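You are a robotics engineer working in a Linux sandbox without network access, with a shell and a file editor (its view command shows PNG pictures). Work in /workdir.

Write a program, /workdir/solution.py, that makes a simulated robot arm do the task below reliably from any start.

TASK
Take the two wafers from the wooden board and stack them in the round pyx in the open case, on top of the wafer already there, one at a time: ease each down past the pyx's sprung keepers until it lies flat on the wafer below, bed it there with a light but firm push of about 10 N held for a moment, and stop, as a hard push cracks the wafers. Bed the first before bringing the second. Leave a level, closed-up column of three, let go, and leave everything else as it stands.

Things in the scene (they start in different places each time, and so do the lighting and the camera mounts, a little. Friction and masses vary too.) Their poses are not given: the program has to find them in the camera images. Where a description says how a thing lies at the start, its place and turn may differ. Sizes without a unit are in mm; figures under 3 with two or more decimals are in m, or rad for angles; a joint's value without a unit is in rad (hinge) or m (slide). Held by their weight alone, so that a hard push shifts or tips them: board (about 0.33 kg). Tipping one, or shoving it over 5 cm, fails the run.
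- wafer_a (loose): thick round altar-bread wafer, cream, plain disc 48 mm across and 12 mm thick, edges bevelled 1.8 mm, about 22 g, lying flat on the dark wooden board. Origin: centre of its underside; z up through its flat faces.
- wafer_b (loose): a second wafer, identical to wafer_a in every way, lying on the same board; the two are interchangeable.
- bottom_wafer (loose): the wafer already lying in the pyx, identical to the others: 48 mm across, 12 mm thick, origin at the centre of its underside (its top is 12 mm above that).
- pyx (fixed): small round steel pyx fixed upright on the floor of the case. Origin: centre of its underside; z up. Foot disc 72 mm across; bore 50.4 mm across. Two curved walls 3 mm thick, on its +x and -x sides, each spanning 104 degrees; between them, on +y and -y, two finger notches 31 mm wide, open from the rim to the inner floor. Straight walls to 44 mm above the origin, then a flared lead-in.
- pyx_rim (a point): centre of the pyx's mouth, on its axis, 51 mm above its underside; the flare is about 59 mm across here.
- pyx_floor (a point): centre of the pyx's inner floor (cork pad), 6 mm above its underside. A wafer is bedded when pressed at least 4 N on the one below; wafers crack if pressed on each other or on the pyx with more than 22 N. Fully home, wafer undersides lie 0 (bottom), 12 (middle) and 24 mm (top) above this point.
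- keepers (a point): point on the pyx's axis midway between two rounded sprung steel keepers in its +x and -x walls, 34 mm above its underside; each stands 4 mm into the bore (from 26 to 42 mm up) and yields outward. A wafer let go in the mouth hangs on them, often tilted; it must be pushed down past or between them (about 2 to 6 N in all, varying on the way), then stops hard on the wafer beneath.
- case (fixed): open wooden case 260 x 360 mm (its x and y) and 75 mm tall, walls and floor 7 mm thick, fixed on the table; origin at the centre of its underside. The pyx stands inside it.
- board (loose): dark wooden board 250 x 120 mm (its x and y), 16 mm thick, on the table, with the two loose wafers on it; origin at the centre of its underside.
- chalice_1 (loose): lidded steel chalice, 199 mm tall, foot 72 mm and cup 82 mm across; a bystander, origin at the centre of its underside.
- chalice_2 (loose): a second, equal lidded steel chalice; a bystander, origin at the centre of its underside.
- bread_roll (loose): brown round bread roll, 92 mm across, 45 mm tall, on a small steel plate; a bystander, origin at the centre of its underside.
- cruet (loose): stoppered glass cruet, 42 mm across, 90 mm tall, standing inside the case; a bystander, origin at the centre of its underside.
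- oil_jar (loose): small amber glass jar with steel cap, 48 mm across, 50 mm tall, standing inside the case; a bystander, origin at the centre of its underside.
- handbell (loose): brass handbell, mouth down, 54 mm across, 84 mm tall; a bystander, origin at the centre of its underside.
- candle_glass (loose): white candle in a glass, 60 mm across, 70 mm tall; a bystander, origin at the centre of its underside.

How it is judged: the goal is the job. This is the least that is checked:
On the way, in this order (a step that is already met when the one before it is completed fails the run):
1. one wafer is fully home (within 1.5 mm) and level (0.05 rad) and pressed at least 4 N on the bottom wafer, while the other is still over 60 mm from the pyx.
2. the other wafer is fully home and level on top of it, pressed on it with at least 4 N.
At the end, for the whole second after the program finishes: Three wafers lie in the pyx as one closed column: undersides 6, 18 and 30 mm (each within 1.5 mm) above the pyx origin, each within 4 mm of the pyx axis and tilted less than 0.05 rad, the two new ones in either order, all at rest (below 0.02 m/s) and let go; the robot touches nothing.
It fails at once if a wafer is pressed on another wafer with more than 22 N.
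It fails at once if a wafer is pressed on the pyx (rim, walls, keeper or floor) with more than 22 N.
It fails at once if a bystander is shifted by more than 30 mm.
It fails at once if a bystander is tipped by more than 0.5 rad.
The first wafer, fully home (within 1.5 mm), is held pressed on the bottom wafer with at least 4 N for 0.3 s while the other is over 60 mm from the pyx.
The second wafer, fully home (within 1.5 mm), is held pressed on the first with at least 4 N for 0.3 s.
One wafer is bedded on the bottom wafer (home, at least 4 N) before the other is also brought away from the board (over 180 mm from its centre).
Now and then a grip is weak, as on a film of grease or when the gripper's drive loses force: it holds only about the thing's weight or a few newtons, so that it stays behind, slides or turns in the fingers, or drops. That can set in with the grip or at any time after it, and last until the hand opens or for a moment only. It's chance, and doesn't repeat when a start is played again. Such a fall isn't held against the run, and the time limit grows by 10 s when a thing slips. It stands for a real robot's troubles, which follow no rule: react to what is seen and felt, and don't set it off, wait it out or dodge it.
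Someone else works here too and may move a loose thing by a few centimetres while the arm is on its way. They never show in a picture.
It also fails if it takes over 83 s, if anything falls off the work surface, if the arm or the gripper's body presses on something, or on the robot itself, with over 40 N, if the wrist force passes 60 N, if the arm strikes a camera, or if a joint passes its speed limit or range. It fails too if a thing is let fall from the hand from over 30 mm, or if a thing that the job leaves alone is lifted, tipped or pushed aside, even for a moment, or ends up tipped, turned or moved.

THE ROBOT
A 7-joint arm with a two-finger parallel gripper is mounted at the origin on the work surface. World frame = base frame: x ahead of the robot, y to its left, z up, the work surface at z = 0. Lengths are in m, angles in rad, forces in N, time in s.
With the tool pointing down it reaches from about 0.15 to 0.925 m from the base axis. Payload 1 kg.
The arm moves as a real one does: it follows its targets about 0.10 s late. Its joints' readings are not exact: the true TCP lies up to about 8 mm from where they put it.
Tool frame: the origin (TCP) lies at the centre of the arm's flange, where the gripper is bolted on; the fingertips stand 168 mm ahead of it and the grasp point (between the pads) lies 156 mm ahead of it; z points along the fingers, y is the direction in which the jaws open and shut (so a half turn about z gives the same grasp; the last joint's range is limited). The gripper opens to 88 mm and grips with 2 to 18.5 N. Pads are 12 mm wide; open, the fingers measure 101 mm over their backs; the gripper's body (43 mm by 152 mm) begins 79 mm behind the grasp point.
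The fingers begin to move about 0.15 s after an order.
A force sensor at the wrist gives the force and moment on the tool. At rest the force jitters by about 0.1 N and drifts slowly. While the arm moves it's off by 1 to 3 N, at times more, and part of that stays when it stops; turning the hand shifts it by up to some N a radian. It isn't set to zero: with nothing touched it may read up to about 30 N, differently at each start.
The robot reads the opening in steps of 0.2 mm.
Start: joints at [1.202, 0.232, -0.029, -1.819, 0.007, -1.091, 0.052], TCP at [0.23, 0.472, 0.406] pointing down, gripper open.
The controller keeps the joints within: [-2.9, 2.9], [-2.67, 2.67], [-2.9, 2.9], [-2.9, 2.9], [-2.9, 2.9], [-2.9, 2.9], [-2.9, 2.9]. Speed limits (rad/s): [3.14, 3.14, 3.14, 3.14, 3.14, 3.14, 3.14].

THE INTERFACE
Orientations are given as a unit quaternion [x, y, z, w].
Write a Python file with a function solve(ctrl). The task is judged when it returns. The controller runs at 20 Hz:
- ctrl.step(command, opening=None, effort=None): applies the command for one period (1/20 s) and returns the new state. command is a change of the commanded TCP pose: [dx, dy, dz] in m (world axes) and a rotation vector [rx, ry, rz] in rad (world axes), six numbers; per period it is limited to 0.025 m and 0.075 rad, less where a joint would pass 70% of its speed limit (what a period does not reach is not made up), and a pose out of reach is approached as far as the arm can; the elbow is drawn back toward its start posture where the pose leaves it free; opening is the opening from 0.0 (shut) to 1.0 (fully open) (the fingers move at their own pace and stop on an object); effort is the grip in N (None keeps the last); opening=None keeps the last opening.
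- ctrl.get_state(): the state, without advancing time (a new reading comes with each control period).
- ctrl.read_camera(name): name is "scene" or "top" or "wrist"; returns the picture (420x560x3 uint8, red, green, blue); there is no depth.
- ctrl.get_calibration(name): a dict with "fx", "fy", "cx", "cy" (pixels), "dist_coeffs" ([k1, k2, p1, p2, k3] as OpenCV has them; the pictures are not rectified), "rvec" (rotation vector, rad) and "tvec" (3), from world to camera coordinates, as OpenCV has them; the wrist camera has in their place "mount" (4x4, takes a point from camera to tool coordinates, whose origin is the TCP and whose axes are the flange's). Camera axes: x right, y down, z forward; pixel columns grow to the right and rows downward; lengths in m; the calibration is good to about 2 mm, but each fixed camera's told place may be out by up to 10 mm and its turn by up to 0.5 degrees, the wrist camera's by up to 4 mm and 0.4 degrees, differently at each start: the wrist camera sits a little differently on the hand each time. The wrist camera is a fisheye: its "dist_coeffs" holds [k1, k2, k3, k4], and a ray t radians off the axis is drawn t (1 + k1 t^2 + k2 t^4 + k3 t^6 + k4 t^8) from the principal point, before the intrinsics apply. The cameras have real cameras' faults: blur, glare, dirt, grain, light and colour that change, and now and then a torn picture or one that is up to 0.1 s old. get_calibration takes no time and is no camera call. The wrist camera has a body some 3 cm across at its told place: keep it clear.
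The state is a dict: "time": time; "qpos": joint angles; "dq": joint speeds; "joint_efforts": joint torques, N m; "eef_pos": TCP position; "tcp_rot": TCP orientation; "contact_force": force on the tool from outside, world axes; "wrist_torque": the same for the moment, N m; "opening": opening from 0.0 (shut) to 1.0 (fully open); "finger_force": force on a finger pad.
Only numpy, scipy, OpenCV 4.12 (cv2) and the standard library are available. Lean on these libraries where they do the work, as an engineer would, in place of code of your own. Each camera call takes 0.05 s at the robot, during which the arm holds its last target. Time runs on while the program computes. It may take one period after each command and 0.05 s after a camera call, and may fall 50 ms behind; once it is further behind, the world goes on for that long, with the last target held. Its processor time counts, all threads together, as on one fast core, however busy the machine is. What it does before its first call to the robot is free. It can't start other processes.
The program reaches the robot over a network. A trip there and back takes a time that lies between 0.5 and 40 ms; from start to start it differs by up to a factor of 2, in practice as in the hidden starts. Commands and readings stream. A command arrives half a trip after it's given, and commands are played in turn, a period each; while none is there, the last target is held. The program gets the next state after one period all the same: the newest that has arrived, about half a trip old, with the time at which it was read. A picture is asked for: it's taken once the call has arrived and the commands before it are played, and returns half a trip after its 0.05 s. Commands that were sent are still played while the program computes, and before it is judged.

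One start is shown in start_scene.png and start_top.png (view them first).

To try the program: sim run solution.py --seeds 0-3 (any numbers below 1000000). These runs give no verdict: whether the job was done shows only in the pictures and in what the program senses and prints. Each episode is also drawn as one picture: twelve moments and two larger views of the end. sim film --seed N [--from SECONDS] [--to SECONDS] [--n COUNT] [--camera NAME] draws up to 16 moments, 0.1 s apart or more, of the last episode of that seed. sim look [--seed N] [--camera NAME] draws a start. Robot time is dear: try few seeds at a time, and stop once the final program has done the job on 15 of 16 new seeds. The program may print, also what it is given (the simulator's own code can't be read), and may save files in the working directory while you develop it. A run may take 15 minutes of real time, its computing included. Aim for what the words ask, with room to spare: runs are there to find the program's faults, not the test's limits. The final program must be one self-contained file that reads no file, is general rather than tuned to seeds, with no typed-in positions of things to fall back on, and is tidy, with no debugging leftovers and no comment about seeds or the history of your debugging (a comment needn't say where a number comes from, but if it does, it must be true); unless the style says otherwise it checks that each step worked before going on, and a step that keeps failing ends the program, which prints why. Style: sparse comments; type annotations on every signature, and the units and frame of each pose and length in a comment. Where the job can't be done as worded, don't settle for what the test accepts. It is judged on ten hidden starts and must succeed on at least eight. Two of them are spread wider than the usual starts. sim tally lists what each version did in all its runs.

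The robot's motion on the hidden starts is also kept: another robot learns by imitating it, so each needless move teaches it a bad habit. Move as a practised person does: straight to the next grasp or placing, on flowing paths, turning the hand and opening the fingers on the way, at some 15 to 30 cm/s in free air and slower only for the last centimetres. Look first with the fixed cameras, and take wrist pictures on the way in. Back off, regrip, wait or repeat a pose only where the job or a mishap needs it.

View /workdir/start_scene.png

View /workdir/start_top.png

```bash
cd /workdir; ls -la; sim --help; sim run --help; sim look --help; sim film --help; nproc; python3 -V
```

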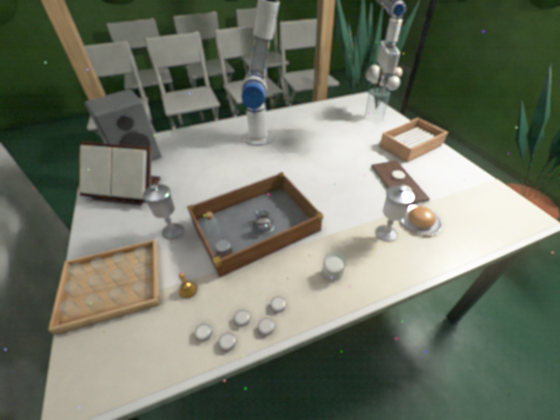

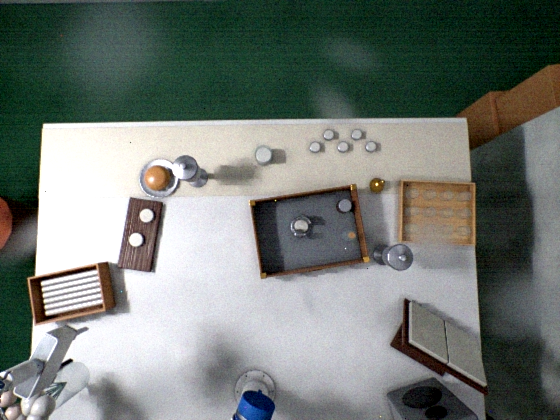

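```text
total 708
drwxr-xr-x  3 agent agent   4096 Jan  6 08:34 .
drwxr-xr-x 23 root  root    4096 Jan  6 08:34 ..
drwxr-xr-x  2 agent agent   4096 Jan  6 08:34 pics
-rw-r--r--  1 agent agent 291814 Jan  1  1970 start_scene.png
-rw-r--r--  1 agent agent 414968 Jan  1  1970 start_top.png
usage: sim [-h] {run,look,film,tally} ...

positional arguments:
  {run,look,film,tally}

options:
  -h, --help            show this help message and exit
usage: sim run [-h] [--seeds SEEDS] [--film] program

positional arguments:
  program

options:
  -h, --help     show this help message and exit
  --seeds SEEDS
  --film
usage: sim look [-h] [--seed SEED] [--camera CAMERA]

options:
  -h, --help       show this help message and exit
  --seed SEED
  --camera CAMERA
usage: sim film [-h] [--seed SEED] [--from START] [--to STOP] [--n N]
                [--camera CAMERA]

options:
  -h, --help       show this help message and exit
  --seed SEED
  --from START
  --to STOP
  --n N
  --camera CAMERA
4
Python 3.13.15
```

```bash
cd /workdir; cat > probe.py <<'E'
import numpy as np, cv2, pickle, time
def solve(ctrl):
    s=ctrl.get_state(); print(s)
    d={'s':s}
    for n in ['scene','top','wrist']:
        c=ctrl.get_calibration(n); print(n,c); d[n+'_c']=c
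        d[n]=[ctrl.read_camera(n) for _ in range(3)]
    print(ctrl.get_state()['time'])
    import os
    os.makedirs('d0',exist_ok=True)
    pickle.dump(d,open('d0/%d.pkl'%len(os.listdir('d0')),'wb'))
E
sim run probe.py --seeds 0-1; ls pics d0; sim look --seed 3 --camera wrist; sim tally
```

```text
seed 0: ran (1.83 s)
  peaks (forces smoothed over 0.04 s; joint_speed as a share of its limit): {'wrist_N': 0.01, 'joint_speed': 0.0}
  printed:
    {'time': 0.0, 'qpos': array([ 1.20148256,  0.23216924, -0.02859687, -1.82030359,  0.0075901 ,
           -1.09071481,  0.05213227]), 'dq': array([-3.47940115e-03, -1.31911711e-03, -2.96184410e-03, -5.38041691e-05,
            1.47625950e-03,  5.54741726e-03,  1.32467815e-04]), 'joint_efforts': array([ -0.01396406, -11.12592059,  -0.37329148,   5.80146472,
            -0.22016789,   0.01266234,   0.0131094 ]), 'eef_pos': array([0.22954965, 0.47198004, 0.40528067]), 'tcp_rot': array([ 8.47784360e-01,  5.30340567e-01, -6.53442947e-04,  3.67537218e-04]), 'contact_force': array([ 2.94707834,  5.50145438, -9.20454872]), 'wrist_torque': array([ 0.12955015, -0.17036   , -0.06232482]), 'finger_force': 0.0, 'opening': 0.9997957330912391}
    scene {'fx': 290.75, 'fy': 290.75, 'cx': 284.0, 'cy': 210.75, 'dist_coeffs': array([-0.0238,  0.    ,  0.    ,  0.    ,  0.    ]), 'rvec': array([ 2.06452598,  1.37940995, -0.51925032]), 'tvec': array([-0.14160458, -0.39673147,  1.36045947])}
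    top {'fx': 342.4925, 'fy': 342.09875, 'cx': 279.115, 'cy': 208.65125, 'dist_coeffs': array([-0.05472,  0.0615 ,  0.0004 ,  0.00075, -0.02051]), 'rvec': array([ 2.17324498, -2.19536879,  0.08407507]), 'tvec': array([-0.10369733,  0.61639926,  1.16064745])}
    wrist {'fx': 187.17125, 'fy': 187.4775, 'cx': 281.87125, 'cy': 204.95875, 'dist_coeffs': array([-0.01833, -0.00669,  0.00142, -0.0001 ]), 'mount': array([[-2.26215532e-03, -9.65601986e-01, -2.60014784e-01,
             7.03016445e-02],
           [ 9.99997098e-01, -2.39985803e-03,  2.12137667e-04,
             1.02749579e-02],
           [-8.28839121e-04, -2.60013550e-01,  9.65604612e-01,
             2.01464110e-02],
           [ 0.00000000e+00,  0.00000000e+00,  0.00000000e+00,
             1.00000000e+00]])}
    0.5333
seed 1: ran (1.84 s)
  peaks (forces smoothed over 0.04 s; joint_speed as a share of its limit): {'wrist_N': 0.01, 'joint_speed': 0.0}
  printed:
    {'time': 0.0, 'qpos': array([ 1.20150313,  0.23218809, -0.02862556, -1.82032406,  0.00759591,
           -1.0906604 ,  0.05209161]), 'dq': array([-2.97522282e-03, -3.86846730e-05,  3.61614143e-03,  2.92889010e-03,
            1.90904958e-03,  2.93033812e-03,  1.12024506e-03]), 'joint_efforts': array([ -0.01205025, -11.11167999,  -0.36644551,   5.81841656,
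            -0.20748255,   0.01813173,   0.01288643]), 'eef_pos': array([0.22955193, 0.47198002, 0.40526302]), 'tcp_rot': array([ 8.47776284e-01,  5.30353487e-01, -6.46582588e-04,  3.63996375e-04]), 'contact_force': array([ 0.77427175, -5.3607927 , -2.37664974]), 'wrist_torque': array([-0.05397602,  0.01391453, -0.06671047]), 'finger_force': 0.0, 'opening': 0.9997957330912391}
    scene {'fx': 290.75, 'fy': 290.75, 'cx': 284.0, 'cy': 210.75, 'dist_coeffs': array([-0.0238,  0.    ,  0.    ,  0.    ,  0.    ]), 'rvec': array([ 2.05801879,  1.32081511, -0.51767379]), 'tvec': array([-0.17365137, -0.38571518,  1.34618559])}
    top {'fx': 342.4925, 'fy': 342.09875, 'cx': 279.115, 'cy': 208.65125, 'dist_coeffs': array([-0.05472,  0.0615 ,  0.0004 ,  0.00075, -0.02051]), 'rvec': array([ 2.15389425, -2.19786896,  0.08784322]), 'tvec': array([-0.07853384,  0.60799443,  1.17462956])}
    wrist {'fx': 187.17125, 'fy': 187.4775, 'cx': 281.87125, 'cy': 204.95875, 'dist_coeffs': array([-0.01833, -0.00669,  0.00142, -0.0001 ]), 'mount': array([[-2.26215532e-03, -9.65601986e-01, -2.60014784e-01,
             7.03017210e-02],
           [ 9.99997098e-01, -2.39985803e-03,  2.12137667e-04,
             1.02745433e-02],
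           [-8.28839121e-04, -2.60013550e-01,  9.65604612e-01,
             2.01440647e-02],
           [ 0.00000000e+00,  0.00000000e+00,  0.00000000e+00,
             1.00000000e+00]])}
    0.5417
2 run
d0:
0.pkl
1.pkl

pics:
picture: /workdir/pics/look_1.png
version 1, probe.py: 2 runs, on seeds 0-1; peak wrist force 0 N, highest fall 0 mm, largest shift of a thing to be left alone 0 mm
The program as it stands hasn't run.
```

```bash
cd /workdir; for s in 0 1 2 3 4 5 6 7; do sim look --seed $s --camera top; done; ls pics; python3 -c "
import pickle,cv2,numpy as np
for i in range(2):
    d=pickle.load(open(f'd0/{i}.pkl','rb'))
    cv2.imwrite(f'v{i}.png',np.vstack([np.hstack(d[n]) for n in ['scene','top','wrist']])[:,:,::-1])
"
```

View /workdir/v0.png

View /workdir/v1.png

```text
picture: /workdir/pics/look_2.png
picture: /workdir/pics/look_3.png
picture: /workdir/pics/look_4.png
picture: /workdir/pics/look_5.png
picture: /workdir/pics/look_6.png
picture: /workdir/pics/look_7.png
picture: /workdir/pics/look_8.png
picture: /workdir/pics/look_9.png
look_1.png
look_2.png
look_3.png
look_4.png
look_5.png
look_6.png
look_7.png
look_8.png
look_9.png
```

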